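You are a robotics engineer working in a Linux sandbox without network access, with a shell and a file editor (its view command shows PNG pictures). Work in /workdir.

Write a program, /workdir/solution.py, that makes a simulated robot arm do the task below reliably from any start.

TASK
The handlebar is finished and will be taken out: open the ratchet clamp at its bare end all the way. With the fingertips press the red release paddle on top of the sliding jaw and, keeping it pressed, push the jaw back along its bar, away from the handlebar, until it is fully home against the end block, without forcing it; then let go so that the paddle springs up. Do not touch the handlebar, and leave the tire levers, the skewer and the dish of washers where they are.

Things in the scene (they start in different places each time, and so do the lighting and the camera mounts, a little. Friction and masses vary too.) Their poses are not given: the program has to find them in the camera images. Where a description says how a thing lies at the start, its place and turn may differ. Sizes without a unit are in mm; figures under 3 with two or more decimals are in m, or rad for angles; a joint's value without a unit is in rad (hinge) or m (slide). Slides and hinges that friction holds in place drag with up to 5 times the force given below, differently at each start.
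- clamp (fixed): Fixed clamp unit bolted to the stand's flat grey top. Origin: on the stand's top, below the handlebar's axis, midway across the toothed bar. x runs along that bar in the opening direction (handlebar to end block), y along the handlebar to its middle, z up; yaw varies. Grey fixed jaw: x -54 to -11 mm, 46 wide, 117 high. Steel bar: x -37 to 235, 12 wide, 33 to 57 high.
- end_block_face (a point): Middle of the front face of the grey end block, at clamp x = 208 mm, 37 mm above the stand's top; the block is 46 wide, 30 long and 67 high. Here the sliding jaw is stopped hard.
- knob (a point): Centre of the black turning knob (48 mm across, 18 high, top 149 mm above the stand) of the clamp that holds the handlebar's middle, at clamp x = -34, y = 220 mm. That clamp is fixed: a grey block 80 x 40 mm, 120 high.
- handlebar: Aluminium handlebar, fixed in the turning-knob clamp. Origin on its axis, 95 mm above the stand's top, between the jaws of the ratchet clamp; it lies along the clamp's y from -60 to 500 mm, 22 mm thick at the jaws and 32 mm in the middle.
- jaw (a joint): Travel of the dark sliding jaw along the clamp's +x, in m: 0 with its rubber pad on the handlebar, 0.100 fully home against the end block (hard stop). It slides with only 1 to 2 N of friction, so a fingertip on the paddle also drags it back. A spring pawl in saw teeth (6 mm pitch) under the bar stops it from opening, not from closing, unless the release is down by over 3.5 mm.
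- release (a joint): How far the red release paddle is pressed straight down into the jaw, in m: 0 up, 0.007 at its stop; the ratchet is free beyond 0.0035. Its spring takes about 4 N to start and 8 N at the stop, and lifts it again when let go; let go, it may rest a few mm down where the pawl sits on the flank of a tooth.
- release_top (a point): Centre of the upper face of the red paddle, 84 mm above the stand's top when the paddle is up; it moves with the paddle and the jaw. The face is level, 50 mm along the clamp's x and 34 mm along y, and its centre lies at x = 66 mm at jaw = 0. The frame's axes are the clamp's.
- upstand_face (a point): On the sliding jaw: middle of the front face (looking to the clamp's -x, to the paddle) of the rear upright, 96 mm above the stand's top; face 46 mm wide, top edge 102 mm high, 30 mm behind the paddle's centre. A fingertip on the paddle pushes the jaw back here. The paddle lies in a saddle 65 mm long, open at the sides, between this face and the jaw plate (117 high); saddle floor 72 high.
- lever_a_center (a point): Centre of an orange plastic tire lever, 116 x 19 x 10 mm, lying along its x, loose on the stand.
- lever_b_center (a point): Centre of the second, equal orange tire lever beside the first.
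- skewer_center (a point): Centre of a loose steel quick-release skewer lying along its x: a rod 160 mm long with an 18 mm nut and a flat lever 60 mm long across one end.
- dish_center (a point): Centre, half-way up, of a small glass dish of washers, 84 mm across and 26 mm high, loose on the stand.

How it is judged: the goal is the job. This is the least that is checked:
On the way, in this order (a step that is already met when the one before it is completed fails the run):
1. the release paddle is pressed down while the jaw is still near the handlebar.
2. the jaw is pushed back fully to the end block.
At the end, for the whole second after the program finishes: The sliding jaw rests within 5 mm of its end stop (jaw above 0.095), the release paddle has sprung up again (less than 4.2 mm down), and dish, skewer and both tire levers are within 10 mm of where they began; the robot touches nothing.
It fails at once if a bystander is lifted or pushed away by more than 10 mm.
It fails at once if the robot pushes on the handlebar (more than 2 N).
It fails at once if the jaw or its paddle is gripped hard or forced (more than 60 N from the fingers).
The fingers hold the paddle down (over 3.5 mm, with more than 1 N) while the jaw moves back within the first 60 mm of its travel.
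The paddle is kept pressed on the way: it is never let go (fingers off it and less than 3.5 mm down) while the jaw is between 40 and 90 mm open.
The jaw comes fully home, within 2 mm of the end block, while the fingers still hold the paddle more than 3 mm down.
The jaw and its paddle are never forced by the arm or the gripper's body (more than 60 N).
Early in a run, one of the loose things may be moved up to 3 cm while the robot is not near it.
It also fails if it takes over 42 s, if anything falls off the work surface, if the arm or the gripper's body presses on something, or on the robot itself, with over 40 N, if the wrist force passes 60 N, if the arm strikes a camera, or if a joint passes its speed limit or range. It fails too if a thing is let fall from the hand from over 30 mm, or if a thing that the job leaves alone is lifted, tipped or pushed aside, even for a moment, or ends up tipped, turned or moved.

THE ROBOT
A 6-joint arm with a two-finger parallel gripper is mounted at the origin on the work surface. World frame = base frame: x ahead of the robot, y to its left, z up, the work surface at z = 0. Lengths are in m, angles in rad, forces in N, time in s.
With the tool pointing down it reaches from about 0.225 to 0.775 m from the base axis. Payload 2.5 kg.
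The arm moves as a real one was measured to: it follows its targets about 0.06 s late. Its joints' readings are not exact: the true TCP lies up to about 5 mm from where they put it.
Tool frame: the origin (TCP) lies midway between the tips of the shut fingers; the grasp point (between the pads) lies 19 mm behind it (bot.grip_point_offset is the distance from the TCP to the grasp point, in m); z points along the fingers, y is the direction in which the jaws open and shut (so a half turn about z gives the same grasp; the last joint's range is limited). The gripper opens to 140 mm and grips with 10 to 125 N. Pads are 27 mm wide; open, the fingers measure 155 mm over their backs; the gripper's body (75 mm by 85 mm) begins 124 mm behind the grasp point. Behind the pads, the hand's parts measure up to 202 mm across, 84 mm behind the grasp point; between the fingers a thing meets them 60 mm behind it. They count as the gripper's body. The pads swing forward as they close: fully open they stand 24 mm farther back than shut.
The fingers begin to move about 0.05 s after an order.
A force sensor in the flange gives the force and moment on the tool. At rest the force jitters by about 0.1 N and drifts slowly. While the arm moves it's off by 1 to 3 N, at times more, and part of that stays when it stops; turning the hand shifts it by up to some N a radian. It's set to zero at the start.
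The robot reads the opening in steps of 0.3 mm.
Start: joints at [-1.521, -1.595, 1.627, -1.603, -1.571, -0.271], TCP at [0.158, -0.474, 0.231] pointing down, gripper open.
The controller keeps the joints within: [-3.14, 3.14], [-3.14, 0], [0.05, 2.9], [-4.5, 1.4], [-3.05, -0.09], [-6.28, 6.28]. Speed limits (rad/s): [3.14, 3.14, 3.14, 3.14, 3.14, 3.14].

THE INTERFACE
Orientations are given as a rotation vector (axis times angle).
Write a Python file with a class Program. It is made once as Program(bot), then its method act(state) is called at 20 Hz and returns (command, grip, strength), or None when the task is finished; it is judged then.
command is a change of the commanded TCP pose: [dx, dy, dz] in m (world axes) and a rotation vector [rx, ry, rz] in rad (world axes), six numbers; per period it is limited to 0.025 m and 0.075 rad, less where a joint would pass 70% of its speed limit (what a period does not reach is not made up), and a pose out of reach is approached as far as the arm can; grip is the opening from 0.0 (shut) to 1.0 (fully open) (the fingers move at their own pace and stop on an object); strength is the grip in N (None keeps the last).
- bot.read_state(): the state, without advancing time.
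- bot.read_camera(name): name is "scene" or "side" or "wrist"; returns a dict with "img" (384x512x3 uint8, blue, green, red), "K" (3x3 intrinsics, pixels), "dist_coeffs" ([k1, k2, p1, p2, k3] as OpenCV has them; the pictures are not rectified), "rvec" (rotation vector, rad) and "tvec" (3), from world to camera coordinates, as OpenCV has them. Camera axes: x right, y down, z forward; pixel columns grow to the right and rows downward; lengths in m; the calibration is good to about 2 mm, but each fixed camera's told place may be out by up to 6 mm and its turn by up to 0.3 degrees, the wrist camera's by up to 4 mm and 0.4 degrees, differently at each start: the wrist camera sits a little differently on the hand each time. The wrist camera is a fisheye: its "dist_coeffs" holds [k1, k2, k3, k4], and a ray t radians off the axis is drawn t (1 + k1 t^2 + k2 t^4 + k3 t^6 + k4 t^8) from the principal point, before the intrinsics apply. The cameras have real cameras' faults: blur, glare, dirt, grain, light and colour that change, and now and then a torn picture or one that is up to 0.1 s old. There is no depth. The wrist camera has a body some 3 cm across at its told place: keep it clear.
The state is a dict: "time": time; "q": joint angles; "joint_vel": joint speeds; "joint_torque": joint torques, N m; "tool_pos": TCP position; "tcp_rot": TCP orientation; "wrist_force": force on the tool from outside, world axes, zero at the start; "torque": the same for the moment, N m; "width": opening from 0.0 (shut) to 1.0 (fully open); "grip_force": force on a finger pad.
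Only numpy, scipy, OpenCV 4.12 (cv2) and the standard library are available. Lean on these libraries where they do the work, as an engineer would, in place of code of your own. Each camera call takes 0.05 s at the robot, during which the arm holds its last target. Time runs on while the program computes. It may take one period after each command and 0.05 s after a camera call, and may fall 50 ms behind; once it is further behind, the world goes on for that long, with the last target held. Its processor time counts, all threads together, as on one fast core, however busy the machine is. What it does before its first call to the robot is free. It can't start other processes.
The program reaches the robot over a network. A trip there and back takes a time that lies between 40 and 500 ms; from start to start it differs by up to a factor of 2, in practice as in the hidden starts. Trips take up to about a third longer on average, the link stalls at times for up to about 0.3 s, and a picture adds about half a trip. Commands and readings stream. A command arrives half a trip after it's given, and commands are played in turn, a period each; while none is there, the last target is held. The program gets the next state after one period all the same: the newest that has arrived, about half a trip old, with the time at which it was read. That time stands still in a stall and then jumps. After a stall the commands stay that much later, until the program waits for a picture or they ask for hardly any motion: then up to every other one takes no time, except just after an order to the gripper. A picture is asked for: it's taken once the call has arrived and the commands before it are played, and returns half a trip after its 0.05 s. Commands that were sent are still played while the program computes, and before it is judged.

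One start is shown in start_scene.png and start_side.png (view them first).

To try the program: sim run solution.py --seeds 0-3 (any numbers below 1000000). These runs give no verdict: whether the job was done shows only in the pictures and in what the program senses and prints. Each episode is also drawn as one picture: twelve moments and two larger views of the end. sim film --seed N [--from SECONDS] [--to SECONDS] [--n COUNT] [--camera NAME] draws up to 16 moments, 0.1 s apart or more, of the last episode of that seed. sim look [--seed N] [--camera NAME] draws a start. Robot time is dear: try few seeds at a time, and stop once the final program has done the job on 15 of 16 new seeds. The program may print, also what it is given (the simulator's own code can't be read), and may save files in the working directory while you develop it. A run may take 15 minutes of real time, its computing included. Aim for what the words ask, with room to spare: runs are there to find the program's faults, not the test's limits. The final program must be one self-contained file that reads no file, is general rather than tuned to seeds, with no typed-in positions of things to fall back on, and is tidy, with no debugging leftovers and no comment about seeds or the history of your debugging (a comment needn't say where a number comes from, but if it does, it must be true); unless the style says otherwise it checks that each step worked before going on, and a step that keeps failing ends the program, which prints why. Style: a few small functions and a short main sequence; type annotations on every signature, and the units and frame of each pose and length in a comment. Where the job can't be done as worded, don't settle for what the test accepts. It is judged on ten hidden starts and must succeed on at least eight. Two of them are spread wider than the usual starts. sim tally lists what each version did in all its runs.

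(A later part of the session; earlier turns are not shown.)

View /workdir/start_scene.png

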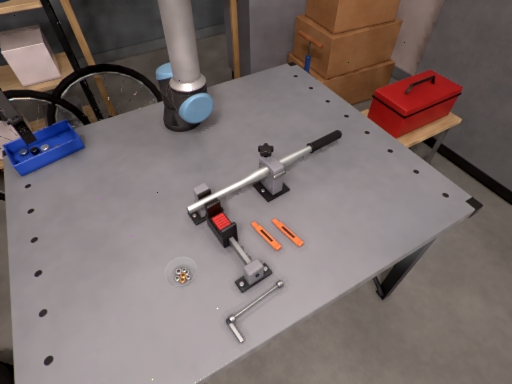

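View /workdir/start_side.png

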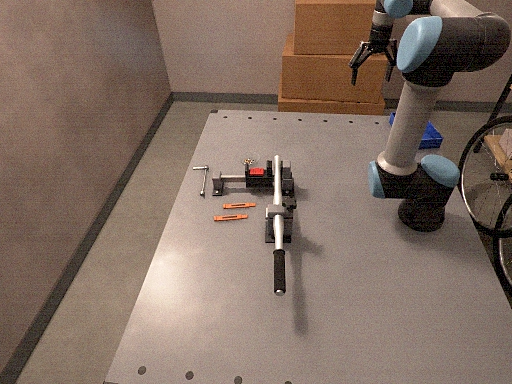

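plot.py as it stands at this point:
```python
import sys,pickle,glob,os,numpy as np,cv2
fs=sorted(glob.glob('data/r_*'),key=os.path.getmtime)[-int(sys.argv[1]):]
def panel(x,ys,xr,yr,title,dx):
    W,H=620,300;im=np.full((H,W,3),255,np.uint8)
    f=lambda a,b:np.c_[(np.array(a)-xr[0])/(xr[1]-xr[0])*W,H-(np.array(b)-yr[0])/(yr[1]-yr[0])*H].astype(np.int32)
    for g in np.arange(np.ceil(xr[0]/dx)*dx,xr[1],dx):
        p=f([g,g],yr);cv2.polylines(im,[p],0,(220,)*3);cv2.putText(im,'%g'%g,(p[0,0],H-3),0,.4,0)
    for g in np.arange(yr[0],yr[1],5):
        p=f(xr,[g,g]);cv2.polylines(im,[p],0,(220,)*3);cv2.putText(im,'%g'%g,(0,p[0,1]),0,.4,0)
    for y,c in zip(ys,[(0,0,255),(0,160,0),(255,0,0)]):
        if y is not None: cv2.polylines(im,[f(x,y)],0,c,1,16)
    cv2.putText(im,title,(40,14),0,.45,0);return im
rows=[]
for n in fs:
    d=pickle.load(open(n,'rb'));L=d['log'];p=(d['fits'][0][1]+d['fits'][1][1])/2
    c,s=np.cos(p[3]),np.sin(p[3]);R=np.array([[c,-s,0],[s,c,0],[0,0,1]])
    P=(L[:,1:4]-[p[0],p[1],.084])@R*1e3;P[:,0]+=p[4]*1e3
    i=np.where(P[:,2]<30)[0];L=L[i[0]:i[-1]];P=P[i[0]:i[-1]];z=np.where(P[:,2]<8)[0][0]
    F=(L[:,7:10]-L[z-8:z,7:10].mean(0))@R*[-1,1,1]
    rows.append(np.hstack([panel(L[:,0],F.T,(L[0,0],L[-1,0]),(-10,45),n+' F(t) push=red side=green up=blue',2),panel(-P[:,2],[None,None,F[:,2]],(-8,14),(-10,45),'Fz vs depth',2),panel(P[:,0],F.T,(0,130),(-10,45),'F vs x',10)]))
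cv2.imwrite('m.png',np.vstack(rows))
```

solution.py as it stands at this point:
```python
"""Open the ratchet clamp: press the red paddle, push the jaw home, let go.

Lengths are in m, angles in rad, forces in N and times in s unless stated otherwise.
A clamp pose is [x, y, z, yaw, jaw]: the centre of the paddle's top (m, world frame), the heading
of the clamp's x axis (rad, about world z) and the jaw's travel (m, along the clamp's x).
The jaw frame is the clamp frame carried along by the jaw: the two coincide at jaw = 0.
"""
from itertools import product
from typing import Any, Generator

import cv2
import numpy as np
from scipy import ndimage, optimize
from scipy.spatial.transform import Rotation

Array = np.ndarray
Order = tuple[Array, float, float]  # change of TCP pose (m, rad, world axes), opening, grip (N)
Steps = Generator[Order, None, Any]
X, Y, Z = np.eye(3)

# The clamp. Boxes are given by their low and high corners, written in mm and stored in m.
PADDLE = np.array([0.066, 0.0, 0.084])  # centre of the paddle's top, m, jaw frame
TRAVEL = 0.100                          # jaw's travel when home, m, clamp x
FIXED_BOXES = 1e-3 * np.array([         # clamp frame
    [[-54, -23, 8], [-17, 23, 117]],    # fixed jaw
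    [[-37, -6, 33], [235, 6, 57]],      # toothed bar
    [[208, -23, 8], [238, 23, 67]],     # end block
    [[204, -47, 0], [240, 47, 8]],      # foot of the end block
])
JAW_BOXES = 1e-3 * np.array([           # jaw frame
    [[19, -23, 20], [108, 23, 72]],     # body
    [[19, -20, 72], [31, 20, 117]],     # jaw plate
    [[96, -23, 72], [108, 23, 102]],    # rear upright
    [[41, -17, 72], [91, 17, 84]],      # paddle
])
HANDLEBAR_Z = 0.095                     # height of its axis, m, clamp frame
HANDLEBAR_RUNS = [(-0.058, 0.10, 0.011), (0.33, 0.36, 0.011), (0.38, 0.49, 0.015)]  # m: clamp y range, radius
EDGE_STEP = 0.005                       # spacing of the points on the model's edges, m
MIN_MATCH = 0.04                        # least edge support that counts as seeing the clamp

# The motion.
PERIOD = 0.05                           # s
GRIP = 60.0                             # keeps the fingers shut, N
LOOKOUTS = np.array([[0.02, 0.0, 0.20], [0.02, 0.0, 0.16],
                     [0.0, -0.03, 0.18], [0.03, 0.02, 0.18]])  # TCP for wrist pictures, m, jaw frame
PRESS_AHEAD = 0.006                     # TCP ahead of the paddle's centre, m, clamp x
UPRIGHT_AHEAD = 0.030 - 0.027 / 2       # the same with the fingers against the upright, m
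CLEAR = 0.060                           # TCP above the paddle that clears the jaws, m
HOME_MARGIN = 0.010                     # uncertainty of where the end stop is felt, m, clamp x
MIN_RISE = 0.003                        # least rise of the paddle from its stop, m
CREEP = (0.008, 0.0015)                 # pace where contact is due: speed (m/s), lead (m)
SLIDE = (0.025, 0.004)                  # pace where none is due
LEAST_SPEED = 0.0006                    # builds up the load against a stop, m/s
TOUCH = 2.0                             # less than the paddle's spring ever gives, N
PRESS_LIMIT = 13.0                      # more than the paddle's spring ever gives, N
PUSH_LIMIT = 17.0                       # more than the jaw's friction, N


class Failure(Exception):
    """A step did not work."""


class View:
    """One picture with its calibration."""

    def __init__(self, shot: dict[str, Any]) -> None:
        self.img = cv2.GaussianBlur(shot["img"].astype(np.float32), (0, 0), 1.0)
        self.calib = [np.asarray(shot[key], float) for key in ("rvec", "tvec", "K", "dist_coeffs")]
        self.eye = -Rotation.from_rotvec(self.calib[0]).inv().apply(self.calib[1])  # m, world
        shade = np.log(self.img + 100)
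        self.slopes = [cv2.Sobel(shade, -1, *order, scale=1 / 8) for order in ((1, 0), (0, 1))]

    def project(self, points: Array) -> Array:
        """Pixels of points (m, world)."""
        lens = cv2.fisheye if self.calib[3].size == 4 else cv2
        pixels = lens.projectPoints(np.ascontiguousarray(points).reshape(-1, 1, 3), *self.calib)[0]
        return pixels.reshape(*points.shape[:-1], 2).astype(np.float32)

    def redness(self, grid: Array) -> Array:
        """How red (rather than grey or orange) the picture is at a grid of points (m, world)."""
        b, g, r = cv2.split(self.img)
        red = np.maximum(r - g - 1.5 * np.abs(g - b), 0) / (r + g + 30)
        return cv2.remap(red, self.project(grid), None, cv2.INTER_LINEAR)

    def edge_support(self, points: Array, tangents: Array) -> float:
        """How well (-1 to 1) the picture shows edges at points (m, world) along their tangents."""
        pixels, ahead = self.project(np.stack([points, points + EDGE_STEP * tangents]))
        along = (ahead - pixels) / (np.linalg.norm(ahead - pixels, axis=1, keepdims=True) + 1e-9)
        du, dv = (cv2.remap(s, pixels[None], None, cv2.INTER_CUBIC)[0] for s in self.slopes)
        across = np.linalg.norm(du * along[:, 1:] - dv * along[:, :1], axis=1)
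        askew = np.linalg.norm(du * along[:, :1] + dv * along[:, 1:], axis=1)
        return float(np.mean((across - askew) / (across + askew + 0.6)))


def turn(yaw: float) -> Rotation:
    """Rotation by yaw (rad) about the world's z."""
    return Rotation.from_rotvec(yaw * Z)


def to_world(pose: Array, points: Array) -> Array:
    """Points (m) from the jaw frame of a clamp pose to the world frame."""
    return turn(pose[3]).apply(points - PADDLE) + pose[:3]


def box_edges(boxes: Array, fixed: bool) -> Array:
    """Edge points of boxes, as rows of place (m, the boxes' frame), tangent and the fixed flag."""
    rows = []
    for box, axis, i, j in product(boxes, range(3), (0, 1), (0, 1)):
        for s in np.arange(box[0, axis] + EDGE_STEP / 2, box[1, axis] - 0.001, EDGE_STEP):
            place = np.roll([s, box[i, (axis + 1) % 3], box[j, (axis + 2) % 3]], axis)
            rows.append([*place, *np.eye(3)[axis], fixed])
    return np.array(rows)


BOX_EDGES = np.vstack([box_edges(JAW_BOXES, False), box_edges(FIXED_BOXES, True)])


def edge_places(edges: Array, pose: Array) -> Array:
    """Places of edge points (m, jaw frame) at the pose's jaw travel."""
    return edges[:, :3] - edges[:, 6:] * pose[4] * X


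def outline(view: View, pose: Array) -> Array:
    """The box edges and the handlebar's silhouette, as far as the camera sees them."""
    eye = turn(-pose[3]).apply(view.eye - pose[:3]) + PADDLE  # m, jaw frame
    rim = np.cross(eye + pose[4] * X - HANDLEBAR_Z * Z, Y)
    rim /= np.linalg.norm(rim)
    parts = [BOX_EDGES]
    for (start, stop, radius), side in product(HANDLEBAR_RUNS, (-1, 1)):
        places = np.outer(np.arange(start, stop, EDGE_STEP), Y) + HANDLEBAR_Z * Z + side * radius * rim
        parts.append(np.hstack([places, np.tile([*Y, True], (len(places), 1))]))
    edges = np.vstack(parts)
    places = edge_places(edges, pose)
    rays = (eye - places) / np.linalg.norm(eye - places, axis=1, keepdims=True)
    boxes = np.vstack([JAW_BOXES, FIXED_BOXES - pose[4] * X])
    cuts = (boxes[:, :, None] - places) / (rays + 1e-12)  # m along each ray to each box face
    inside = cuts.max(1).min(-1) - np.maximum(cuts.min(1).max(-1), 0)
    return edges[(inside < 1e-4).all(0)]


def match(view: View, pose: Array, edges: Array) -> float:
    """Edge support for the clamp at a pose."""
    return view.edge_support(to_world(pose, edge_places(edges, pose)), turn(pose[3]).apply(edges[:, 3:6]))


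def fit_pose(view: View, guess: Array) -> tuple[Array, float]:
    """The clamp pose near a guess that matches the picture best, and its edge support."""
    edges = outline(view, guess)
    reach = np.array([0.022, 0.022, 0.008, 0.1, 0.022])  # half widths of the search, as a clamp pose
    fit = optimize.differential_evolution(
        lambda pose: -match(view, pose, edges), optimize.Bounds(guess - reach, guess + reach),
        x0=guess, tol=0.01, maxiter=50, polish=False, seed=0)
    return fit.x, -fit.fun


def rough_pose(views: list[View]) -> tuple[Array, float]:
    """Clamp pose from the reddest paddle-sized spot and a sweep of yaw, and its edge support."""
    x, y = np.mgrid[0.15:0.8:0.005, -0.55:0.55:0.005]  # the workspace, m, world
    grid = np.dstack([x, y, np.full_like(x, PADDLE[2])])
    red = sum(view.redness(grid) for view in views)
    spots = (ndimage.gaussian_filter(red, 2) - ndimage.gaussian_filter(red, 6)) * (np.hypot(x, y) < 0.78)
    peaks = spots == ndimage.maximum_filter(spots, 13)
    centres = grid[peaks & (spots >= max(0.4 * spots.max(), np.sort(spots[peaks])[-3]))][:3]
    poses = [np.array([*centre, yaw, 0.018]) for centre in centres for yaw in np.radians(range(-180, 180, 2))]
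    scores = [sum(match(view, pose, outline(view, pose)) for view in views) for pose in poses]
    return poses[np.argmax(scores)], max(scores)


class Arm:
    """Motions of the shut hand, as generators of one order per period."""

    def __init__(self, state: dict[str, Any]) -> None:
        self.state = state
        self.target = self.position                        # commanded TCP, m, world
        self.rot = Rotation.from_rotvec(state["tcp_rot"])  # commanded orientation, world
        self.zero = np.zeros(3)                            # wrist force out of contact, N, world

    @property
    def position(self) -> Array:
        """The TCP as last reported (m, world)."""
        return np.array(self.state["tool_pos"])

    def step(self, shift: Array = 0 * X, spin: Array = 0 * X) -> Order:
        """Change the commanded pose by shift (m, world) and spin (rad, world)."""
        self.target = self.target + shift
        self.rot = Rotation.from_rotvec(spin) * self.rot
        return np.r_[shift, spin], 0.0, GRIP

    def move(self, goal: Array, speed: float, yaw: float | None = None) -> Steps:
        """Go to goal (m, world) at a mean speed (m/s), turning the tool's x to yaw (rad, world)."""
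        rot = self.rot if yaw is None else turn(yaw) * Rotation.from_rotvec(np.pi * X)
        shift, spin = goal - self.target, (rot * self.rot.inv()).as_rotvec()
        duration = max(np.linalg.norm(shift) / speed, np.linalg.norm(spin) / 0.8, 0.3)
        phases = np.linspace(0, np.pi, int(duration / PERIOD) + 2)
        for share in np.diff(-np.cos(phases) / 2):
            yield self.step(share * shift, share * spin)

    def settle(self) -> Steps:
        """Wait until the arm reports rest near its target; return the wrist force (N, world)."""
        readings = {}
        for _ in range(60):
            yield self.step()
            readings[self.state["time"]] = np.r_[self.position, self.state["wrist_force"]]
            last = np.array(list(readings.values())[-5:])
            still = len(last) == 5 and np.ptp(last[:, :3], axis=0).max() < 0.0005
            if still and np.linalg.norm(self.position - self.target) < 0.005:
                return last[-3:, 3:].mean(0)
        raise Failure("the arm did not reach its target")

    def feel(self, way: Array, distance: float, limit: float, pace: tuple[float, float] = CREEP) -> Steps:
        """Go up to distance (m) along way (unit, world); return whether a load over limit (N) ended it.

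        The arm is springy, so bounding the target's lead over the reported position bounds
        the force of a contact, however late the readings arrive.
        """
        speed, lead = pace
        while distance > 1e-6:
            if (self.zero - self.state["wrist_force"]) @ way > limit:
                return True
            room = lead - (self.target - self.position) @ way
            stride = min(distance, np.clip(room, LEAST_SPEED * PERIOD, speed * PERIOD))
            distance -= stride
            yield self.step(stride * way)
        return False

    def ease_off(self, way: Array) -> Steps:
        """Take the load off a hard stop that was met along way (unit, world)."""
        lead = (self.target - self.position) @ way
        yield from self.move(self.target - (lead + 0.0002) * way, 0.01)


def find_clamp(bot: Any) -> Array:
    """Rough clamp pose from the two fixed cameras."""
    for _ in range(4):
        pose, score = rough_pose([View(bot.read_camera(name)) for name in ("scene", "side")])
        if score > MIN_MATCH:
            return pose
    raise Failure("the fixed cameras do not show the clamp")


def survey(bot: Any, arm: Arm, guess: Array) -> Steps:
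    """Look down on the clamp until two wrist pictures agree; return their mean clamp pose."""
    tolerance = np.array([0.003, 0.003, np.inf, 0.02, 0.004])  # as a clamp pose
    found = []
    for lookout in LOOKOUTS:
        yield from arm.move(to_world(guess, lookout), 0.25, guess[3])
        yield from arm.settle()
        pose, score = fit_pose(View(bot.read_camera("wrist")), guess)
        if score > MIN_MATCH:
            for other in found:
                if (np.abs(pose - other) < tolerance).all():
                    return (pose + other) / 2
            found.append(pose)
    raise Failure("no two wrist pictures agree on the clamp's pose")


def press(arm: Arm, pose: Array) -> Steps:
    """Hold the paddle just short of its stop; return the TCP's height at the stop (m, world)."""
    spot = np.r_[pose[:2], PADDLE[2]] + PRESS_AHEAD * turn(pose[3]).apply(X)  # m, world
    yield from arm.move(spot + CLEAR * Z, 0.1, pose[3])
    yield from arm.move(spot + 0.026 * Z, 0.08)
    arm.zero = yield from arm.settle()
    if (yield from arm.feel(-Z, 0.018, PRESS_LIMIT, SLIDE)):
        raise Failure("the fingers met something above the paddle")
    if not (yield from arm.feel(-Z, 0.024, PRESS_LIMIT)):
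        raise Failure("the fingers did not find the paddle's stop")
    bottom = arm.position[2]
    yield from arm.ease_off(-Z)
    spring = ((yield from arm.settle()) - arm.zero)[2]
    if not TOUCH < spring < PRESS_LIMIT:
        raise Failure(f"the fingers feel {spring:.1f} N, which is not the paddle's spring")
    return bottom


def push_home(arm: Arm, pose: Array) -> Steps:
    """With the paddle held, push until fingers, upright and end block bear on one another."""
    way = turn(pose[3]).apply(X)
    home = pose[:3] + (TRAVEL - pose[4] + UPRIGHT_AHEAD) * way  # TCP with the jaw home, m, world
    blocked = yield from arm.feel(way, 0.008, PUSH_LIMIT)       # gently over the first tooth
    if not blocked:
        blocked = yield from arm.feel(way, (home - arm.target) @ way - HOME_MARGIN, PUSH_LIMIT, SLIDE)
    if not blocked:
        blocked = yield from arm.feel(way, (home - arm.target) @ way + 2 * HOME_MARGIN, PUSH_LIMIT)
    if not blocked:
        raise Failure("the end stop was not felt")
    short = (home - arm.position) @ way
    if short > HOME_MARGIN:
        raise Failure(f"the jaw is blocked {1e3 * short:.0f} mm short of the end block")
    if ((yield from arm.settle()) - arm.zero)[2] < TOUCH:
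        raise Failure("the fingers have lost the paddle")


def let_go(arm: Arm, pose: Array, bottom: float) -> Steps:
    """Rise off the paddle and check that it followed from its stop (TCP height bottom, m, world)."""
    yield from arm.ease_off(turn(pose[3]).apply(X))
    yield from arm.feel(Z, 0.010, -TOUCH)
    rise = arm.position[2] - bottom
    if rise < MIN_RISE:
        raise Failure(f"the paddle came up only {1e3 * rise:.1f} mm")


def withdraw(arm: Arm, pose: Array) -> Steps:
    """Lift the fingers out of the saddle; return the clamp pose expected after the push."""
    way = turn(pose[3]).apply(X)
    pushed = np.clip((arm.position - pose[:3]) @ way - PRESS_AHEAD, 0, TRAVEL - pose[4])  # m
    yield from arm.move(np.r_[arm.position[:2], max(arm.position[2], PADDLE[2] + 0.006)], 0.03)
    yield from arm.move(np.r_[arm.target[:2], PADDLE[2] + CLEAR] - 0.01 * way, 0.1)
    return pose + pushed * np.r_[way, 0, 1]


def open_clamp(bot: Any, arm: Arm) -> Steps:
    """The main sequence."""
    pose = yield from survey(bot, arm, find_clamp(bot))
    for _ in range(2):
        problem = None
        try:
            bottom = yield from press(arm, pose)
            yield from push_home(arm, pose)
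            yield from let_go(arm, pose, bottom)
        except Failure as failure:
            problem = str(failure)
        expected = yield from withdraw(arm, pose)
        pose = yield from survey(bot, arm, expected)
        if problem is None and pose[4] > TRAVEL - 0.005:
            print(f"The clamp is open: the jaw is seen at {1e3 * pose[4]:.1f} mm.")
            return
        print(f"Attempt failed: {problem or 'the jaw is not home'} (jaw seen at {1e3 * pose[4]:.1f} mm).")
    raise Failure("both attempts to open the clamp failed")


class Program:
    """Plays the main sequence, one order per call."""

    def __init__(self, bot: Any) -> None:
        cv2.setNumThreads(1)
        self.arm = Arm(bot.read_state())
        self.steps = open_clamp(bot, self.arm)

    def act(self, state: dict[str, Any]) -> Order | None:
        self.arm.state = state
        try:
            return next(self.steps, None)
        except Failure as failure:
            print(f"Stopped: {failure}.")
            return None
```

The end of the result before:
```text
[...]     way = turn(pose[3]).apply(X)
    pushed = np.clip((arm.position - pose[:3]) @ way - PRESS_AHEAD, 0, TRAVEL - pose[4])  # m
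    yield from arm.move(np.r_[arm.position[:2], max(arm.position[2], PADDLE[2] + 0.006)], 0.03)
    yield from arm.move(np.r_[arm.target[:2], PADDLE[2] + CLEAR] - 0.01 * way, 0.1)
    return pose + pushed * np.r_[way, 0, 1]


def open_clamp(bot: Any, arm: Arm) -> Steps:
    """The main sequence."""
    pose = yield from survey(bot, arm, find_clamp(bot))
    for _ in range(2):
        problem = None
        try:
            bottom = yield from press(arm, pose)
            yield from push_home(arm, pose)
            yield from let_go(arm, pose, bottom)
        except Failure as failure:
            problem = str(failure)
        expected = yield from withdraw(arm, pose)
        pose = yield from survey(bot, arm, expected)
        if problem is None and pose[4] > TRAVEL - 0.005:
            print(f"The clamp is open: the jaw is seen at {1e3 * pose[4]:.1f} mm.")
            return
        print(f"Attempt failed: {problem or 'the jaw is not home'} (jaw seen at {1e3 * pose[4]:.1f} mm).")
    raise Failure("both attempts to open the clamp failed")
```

```bash
cd /workdir; python3 - <<'E'
s=open('solution.py').read()
def rep(a,b):
    global s
    assert s.count(a)==1,a
    s=s.replace(a,b)
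rep('''def fit_pose(''','''def centre_on_red(view: View, guess: Array) -> Array:
    """The guessed clamp pose shifted onto the red patch near it; unchanged if glare hides the red."""
    x, y = np.mgrid[-0.06:0.06:0.002, -0.06:0.06:0.002]  # m from the guess, world axes
    grid = guess[:3] + np.dstack([x, y, np.zeros_like(x)])
    red = ndimage.gaussian_filter(view.redness(grid), 6, mode="constant")
    if red.max() - np.median(red) < 0.06:
        return guess
    return np.r_[grid.reshape(-1, 3)[red.argmax()], guess[3:]]


def fit_pose(''')
rep('''    for lookout in LOOKOUTS:
''','''    for lookout in LOOKOUTS:
        if arm.state["time"] > LAST_LOOK:
            raise Failure("no time is left to check the clamp in another picture")
''')
rep('''        pose, score = fit_pose(View(bot.read_camera("wrist")), guess)
''','''        view = View(bot.read_camera("wrist"))
        pose, score = fit_pose(view, centre_on_red(view, guess))
''')
rep('''        problem = None
''','''        if arm.state["time"] > LAST_ATTEMPT:
            raise Failure("no time is left for another attempt")
        problem = None
''')
rep('''GRIP = 60.0 ''','''LAST_ATTEMPT = 29.0                     # latest start of an attempt, s
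LAST_LOOK = 38.0                        # latest start of a move to a lookout, s
GRIP = 60.0 ''')
rep("reach = np.array([0.022, 0.022, 0.008, 0.1, 0.022])","reach = np.array([0.018, 0.018, 0.008, 0.12, 0.022])")
open('solution.py','w').write(s)
E
cat > dev6.py <<'E'
from solution import *
import pickle,glob
from multiprocessing import Pool
np.set_printoptions(precision=1,suppress=True,linewidth=200);cv2.setNumThreads(1)
def go(f):
    d=pickle.load(open(f,'rb'));W=[c for n,c in d['shots'] if n=='wrist'];rng=np.random.default_rng(0);o=[]
    for i,c in enumerate(W):
        t=(d['fits'][i//2*2][1]+d['fits'][i//2*2+1][1])/2;v=View(c)
        for k in range(6 if i<2 else 2):
            g=t+rng.uniform(-1,1,5)*[.03,.03,0,.08,0];g[2]=.084;g[4]=.018 if i<2 else .1
            p,s=fit_pose(v,centre_on_red(v,g));o.append(np.r_[i,1e3*(p-t),s*1e3])
    return np.array(o)
F=sorted(glob.glob('data/r_*'))
for f,o in zip(F,Pool(4).map(go,F)): print(f,np.abs(o[:,1:6]).max(0),o[:,6].min().round(),o[(np.abs(o[:,[1,2,4,5]])>[3,3,20,4]).any(1)])
E
OMP_NUM_THREADS=1 python3 dev6.py
```

```text
data/r_65773688.pkl [0.9 0.7 3.3 4.  0.9] 115.0 []
data/r_66127957.pkl [7.7 1.2 2.  1.7 8. ] 116.0 [[  1.    7.4   1.2  -2.    1.5   7.6 116.3]
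 [  1.    7.7   1.2  -2.    1.1   8.  116.9]]
data/r_75840545.pkl [4.8 2.2 3.6 2.7 7.1] 76.0 [[ 2.  -4.8  2.2  3.4 -0.5 -7.1 75.9]]
data/r_76042638.pkl [0.6 1.  3.3 4.7 0.7] 102.0 []
data/r_78572130.pkl [0.9 0.3 2.3 2.6 0.7] 113.0 []
data/r_80847312.pkl [0.5 0.4 1.1 2.6 1.4] 135.0 []
```

```bash
cd /workdir; sed -i 's/x0=guess, tol=0.01, maxiter=50, polish=False, seed=0)/x0=guess, strategy="randtobest1bin", tol=0.01, maxiter=50, polish=False, seed=0)/' solution.py; time OMP_NUM_THREADS=1 python3 dev6.py
```

```text
data/r_65773688.pkl [1.3 0.7 3.2 3.2 1.5] 115.0 []
data/r_66127957.pkl [0.4 0.3 0.7 1.3 0.3] 122.0 []
data/r_75840545.pkl [1.2 0.7 4.1 2.6 1.6] 76.0 []
data/r_76042638.pkl [0.6 0.9 3.  4.6 0.5] 102.0 []
data/r_78572130.pkl [1.  0.3 4.7 5.2 2. ] 113.0 []
data/r_80847312.pkl [0.6 0.4 0.9 2.6 1.2] 135.0 []

real	0m35.465s
user	1m44.495s
sys	0m0.301s
```

```bash
cd /workdir; grep -n randtobest solution.py; md5sum solution.py; sim run solution.py --seeds 100-103
```

```text
164:        x0=guess, strategy="randtobest1bin", tol=0.01, maxiter=50, polish=False, seed=0)
4d657ffb174fe15cca0a864668fa0075  solution.py
seed 100: ran (27.1 s, 4.22 s of it while the program computed)
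  peaks (forces smoothed over 0.04 s; joint_speed as a share of its limit): {'wrist_N': 23.02, 'joint_speed': 0.31}
  printed:
    The clamp is open: the jaw is seen at 101.3 mm.
seed 101: ran (27.07 s, 3.44 s of it while the program computed)
  peaks (forces smoothed over 0.04 s; joint_speed as a share of its limit): {'wrist_N': 25.23, 'joint_speed': 0.3}
  printed:
    The clamp is open: the jaw is seen at 99.0 mm.
seed 102: ran (26.47 s, 3.92 s of it while the program computed)
  peaks (forces smoothed over 0.04 s; joint_speed as a share of its limit): {'wrist_N': 23.53, 'joint_speed': 0.33}
  printed:
    The clamp is open: the jaw is seen at 99.4 mm.
seed 103: ran (29.89 s, 4.18 s of it while the program computed)
  peaks (forces smoothed over 0.04 s; joint_speed as a share of its limit): {'wrist_N': 23.31, 'joint_speed': 0.29}
  printed:
    The clamp is open: the jaw is seen at 102.3 mm.
seed 100 drawn, picture: /workdir/pics/film_24_100.png
seed 101 drawn, picture: /workdir/pics/film_24_101.png
seed 102 drawn, picture: /workdir/pics/film_24_102.png
seed 103 drawn, picture: /workdir/pics/film_24_103.png
4 run
```

```bash
cd /workdir; cat solution.py wrap.txt > dbg.py; sim run dbg.py --seeds 104-109 | grep -v drawn; python3 plot.py 6
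```

View /workdir/m.png

```text
seed 104: ran (28.17 s, 3.39 s of it while the program computed)
  peaks (forces smoothed over 0.04 s; joint_speed as a share of its limit): {'wrist_N': 24.07, 'joint_speed': 0.33}
  printed:
    rough [ 0.505   0.045   0.084  -0.3142  0.018 ] 0.126
    fit [ 0.5069  0.0362  0.0858 -0.2724  0.0083] 0.111
    fit [ 0.5069  0.0369  0.0858 -0.2742  0.0082] 0.121
    fit [ 0.5913  0.0127  0.0783 -0.2693  0.098 ] 0.09
    fit [ 0.5917  0.0131  0.0836 -0.2793  0.0997] 0.104
    The clamp is open: the jaw is seen at 98.9 mm.
    data/r_72387004.pkl
seed 105: ran (26.9 s, 3.41 s of it while the program computed)
  peaks (forces smoothed over 0.04 s; joint_speed as a share of its limit): {'wrist_N': 24.54, 'joint_speed': 0.32}
  printed:
    rough [0.505  0.02   0.084  0.0698 0.018 ] 0.095
    fit [0.5172 0.0182 0.0883 0.1021 0.0141] 0.103
    fit [0.5166 0.0177 0.0847 0.1056 0.0129] 0.109
    fit [0.6046 0.0268 0.0834 0.1029 0.1026] 0.101
    fit [0.6047 0.0274 0.0805 0.1076 0.1025] 0.109
    The clamp is open: the jaw is seen at 102.5 mm.
    data/r_81738467.pkl
seed 106: ran (27.73 s, 4.29 s of it while the program computed)
  peaks (forces smoothed over 0.04 s; joint_speed as a share of its limit): {'wrist_N': 24.25, 'joint_speed': 0.3}
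  printed:
    rough [ 0.535  -0.05    0.084  -0.1745  0.018 ] 0.191
    fit [ 0.5393 -0.0572  0.0878 -0.173   0.023 ] 0.138
    fit [ 0.5401 -0.0576  0.0833 -0.1672  0.0231] 0.133
    fit [ 0.6224 -0.0716  0.0869 -0.1782  0.1088] 0.111
    fit [ 0.6144 -0.0698  0.0822 -0.1708  0.101 ] 0.114
    fit [ 0.615  -0.0691  0.0815 -0.1721  0.1022] 0.125
    The clamp is open: the jaw is seen at 101.6 mm.
    data/r_77902411.pkl
seed 107: ran (27.09 s, 4.15 s of it while the program computed)
  peaks (forces smoothed over 0.04 s; joint_speed as a share of its limit): {'wrist_N': 23.73, 'joint_speed': 0.29}
  printed:
    rough [ 0.54  -0.075  0.084  0.     0.018] 0.101
    fit [ 0.5357 -0.0846  0.0855  0.0045  0.0121] 0.163
    fit [ 0.5354 -0.0843  0.0841  0.004   0.0121] 0.155
    fit [ 0.6236 -0.0848  0.083   0.0022  0.1008] 0.134
    fit [ 0.6231 -0.0844  0.0815  0.0148  0.0962] 0.14
    fit [ 0.623  -0.0842  0.0781 -0.0096  0.1084] 0.127
    fit [ 0.6235 -0.0843  0.0831  0.0083  0.0981] 0.127
    The clamp is open: the jaw is seen at 99.5 mm.
    data/r_70685232.pkl
seed 108: ran (29.07 s, 3.33 s of it while the program computed)
  peaks (forces smoothed over 0.04 s; joint_speed as a share of its limit): {'wrist_N': 23.75, 'joint_speed': 0.32}
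  printed:
    rough [0.55   0.055  0.084  0.0698 0.018 ] 0.09
    fit [0.5488 0.0435 0.0896 0.0791 0.0042] 0.127
    fit [0.5483 0.0433 0.0814 0.0817 0.0052] 0.132
    fit [0.6434 0.0507 0.0854 0.0847 0.0968] 0.107
    fit [0.6425 0.0514 0.0826 0.0748 0.1009] 0.121
    fit [0.643  0.0517 0.0779 0.0815 0.1022] 0.119
    The clamp is open: the jaw is seen at 101.5 mm.
    data/r_83780812.pkl
seed 109: ran (27.4 s, 3.31 s of it while the program computed)
  peaks (forces smoothed over 0.04 s; joint_speed as a share of its limit): {'wrist_N': 22.16, 'joint_speed': 0.3}
  printed:
    rough [ 0.57   -0.02    0.084  -0.5236  0.018 ] 0.148
    fit [ 0.5652 -0.038   0.0897 -0.5324  0.0138] 0.12
    fit [ 0.5647 -0.0376  0.0886 -0.5316  0.0134] 0.118
    fit [ 0.6386 -0.0816  0.0873 -0.5388  0.1009] 0.109
    fit [ 0.6389 -0.0809  0.0816 -0.5302  0.1011] 0.117
    The clamp is open: the jaw is seen at 101.0 mm.
    data/r_87747124.pkl
6 run
```

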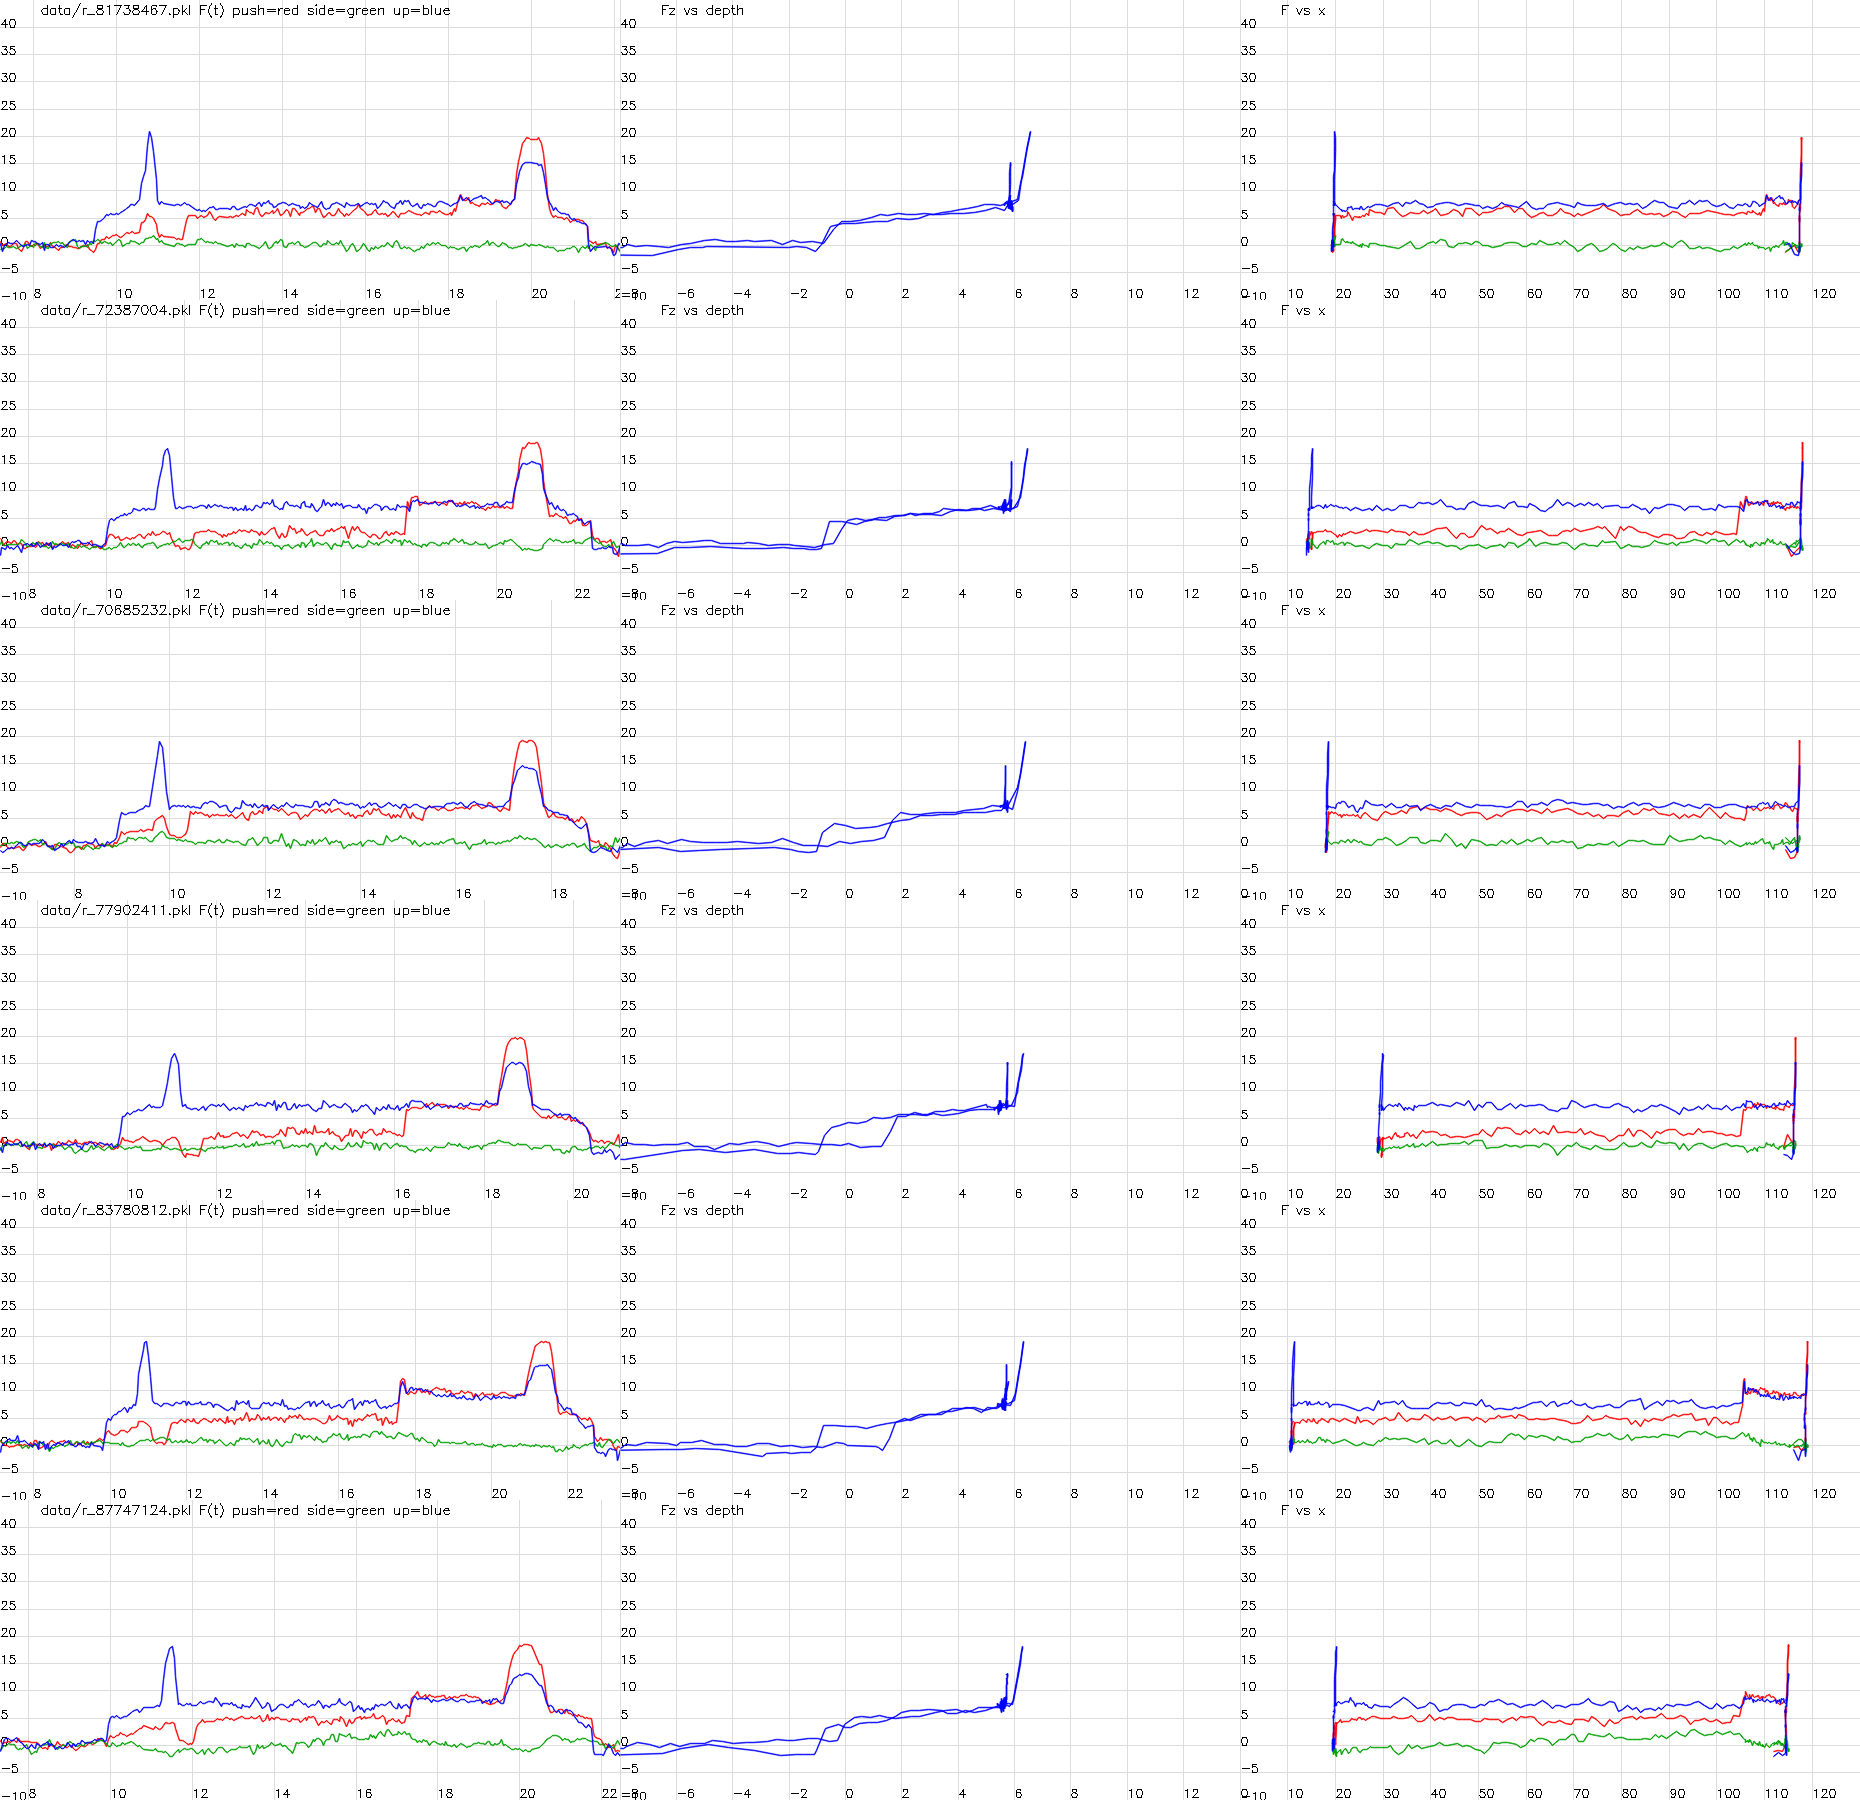

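```bash
cd /workdir; sim run solution.py --seeds 110-115 | grep -v drawn; md5sum solution.py; sim tally; python3 - <<'E'
import cv2,glob,numpy as np
o=[]
for s in range(100,116):
    f=sorted(glob.glob(f'pics/film_*_{s}.png'))
    if not f: print('none',s);o.append(np.zeros((400,500,3),np.uint8));continue
    im=cv2.resize(cv2.imread(f[-1])[770:970,175:425],None,fx=2,fy=2,interpolation=2);cv2.putText(im,str(s),(5,25),0,.8,(0,0,255),2);o.append(im)
cv2.imwrite('m.png',np.vstack([np.hstack(o[i:i+4]) for i in range(0,16,4)]))
E
```

View /workdir/m.png

```text
seed 110: ran (31.62 s, 5.97 s of it while the program computed)
  peaks (forces smoothed over 0.04 s; joint_speed as a share of its limit): {'wrist_N': 23.12, 'joint_speed': 0.31}
  printed:
    The clamp is open: the jaw is seen at 96.5 mm.
seed 111: ran (27.72 s, 3.6 s of it while the program computed)
  peaks (forces smoothed over 0.04 s; joint_speed as a share of its limit): {'wrist_N': 23.43, 'joint_speed': 0.3}
  printed:
    The clamp is open: the jaw is seen at 100.7 mm.
seed 112: ran (28.59 s, 2.68 s of it while the program computed)
  peaks (forces smoothed over 0.04 s; joint_speed as a share of its limit): {'wrist_N': 24.21, 'joint_speed': 0.33}
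  printed:
    The clamp is open: the jaw is seen at 100.8 mm.
seed 113: ran (28.64 s, 3.31 s of it while the program computed)
  peaks (forces smoothed over 0.04 s; joint_speed as a share of its limit): {'wrist_N': 21.38, 'joint_speed': 0.26}
  printed:
    The clamp is open: the jaw is seen at 102.4 mm.
seed 114: ran (27.63 s, 3.7 s of it while the program computed)
  peaks (forces smoothed over 0.04 s; joint_speed as a share of its limit): {'wrist_N': 21.38, 'joint_speed': 0.25}
  printed:
    The clamp is open: the jaw is seen at 101.1 mm.
seed 115: ran (25.12 s, 3.12 s of it while the program computed)
  peaks (forces smoothed over 0.04 s; joint_speed as a share of its limit): {'wrist_N': 24.26, 'joint_speed': 0.3}
  printed:
    The clamp is open: the jaw is seen at 101.5 mm.
6 run
4d657ffb174fe15cca0a864668fa0075  solution.py
version 1, probe0.py: 8 runs, on seeds 1-8; peak wrist force 0 N, highest fall 0 mm, largest shift of a thing to be left alone 0 mm
version 2, probe1.py: 5 runs, on seeds 1-2,6-8; peak wrist force 6 N, highest fall 0 mm, largest shift of a thing to be left alone 0 mm
version 3, dbg.py: 3 runs, on seeds 1-3; peak wrist force 20 N, highest fall 0 mm, largest shift of a thing to be left alone 0 mm
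version 4, dbg.py: 4 runs, on seeds 3-6; peak wrist force 24 N, highest fall 0 mm, largest shift of a thing to be left alone 0 mm
version 5, solution.py as it stands: 10 runs, on seeds 100-103,110-115; peak wrist force 25 N, highest fall 0 mm, largest shift of a thing to be left alone 0 mm
version 6, dbg.py: 6 runs, on seeds 104-109; peak wrist force 24 N, highest fall 0 mm, largest shift of a thing to be left alone 0 mm
```

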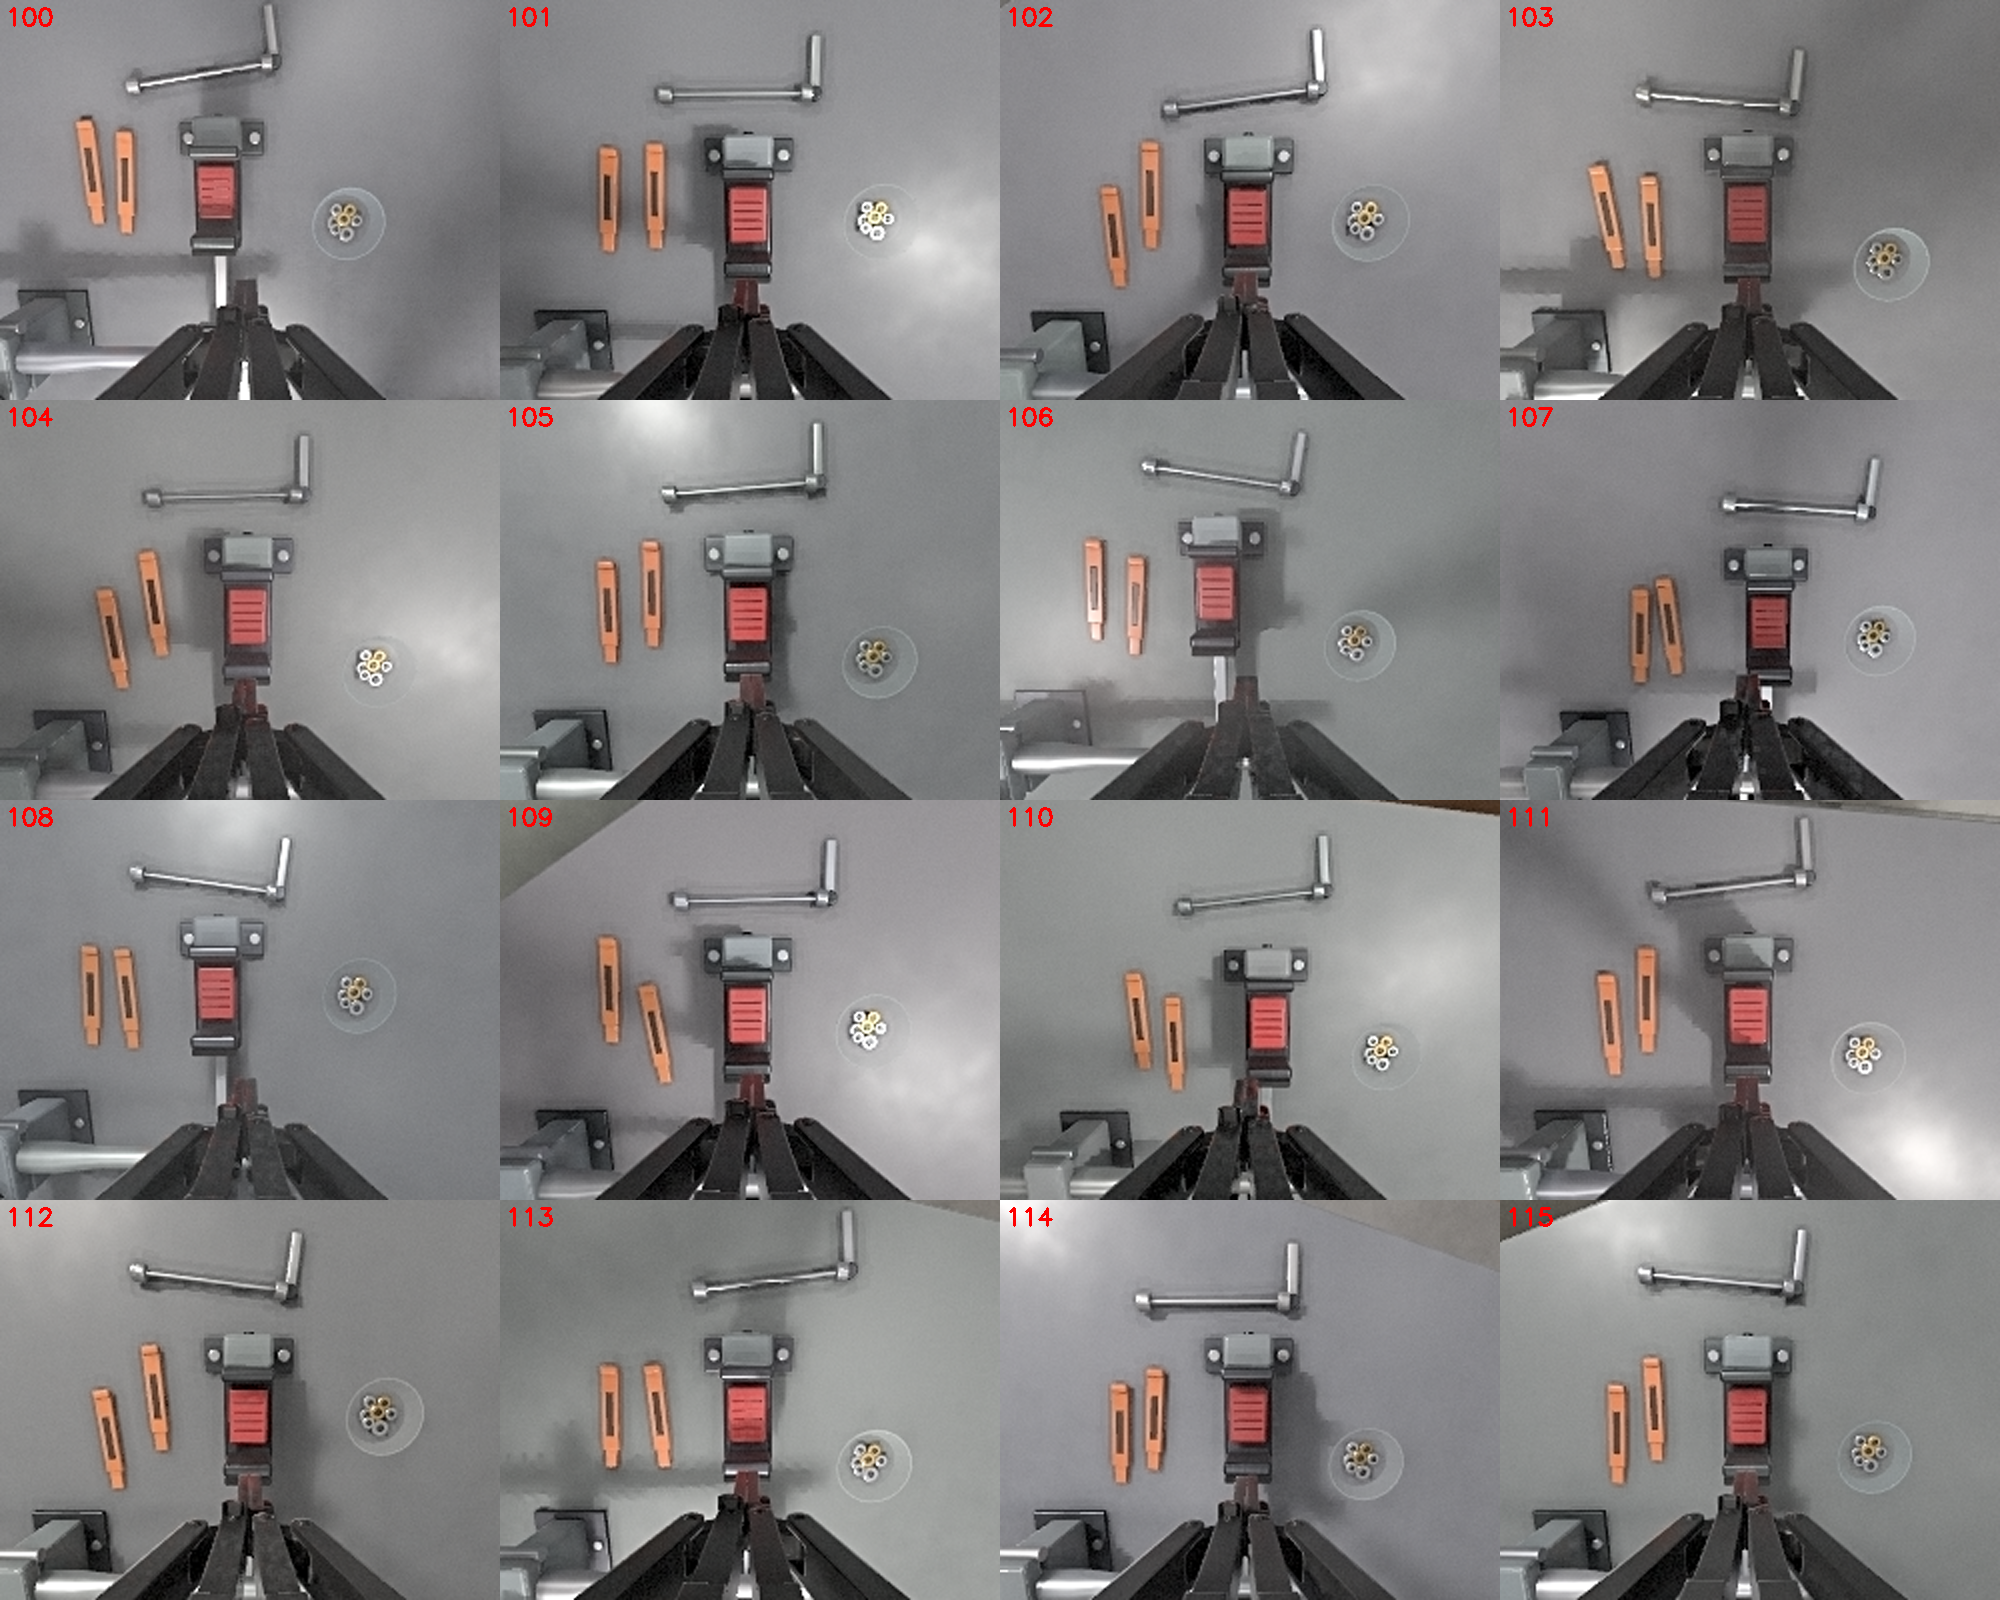

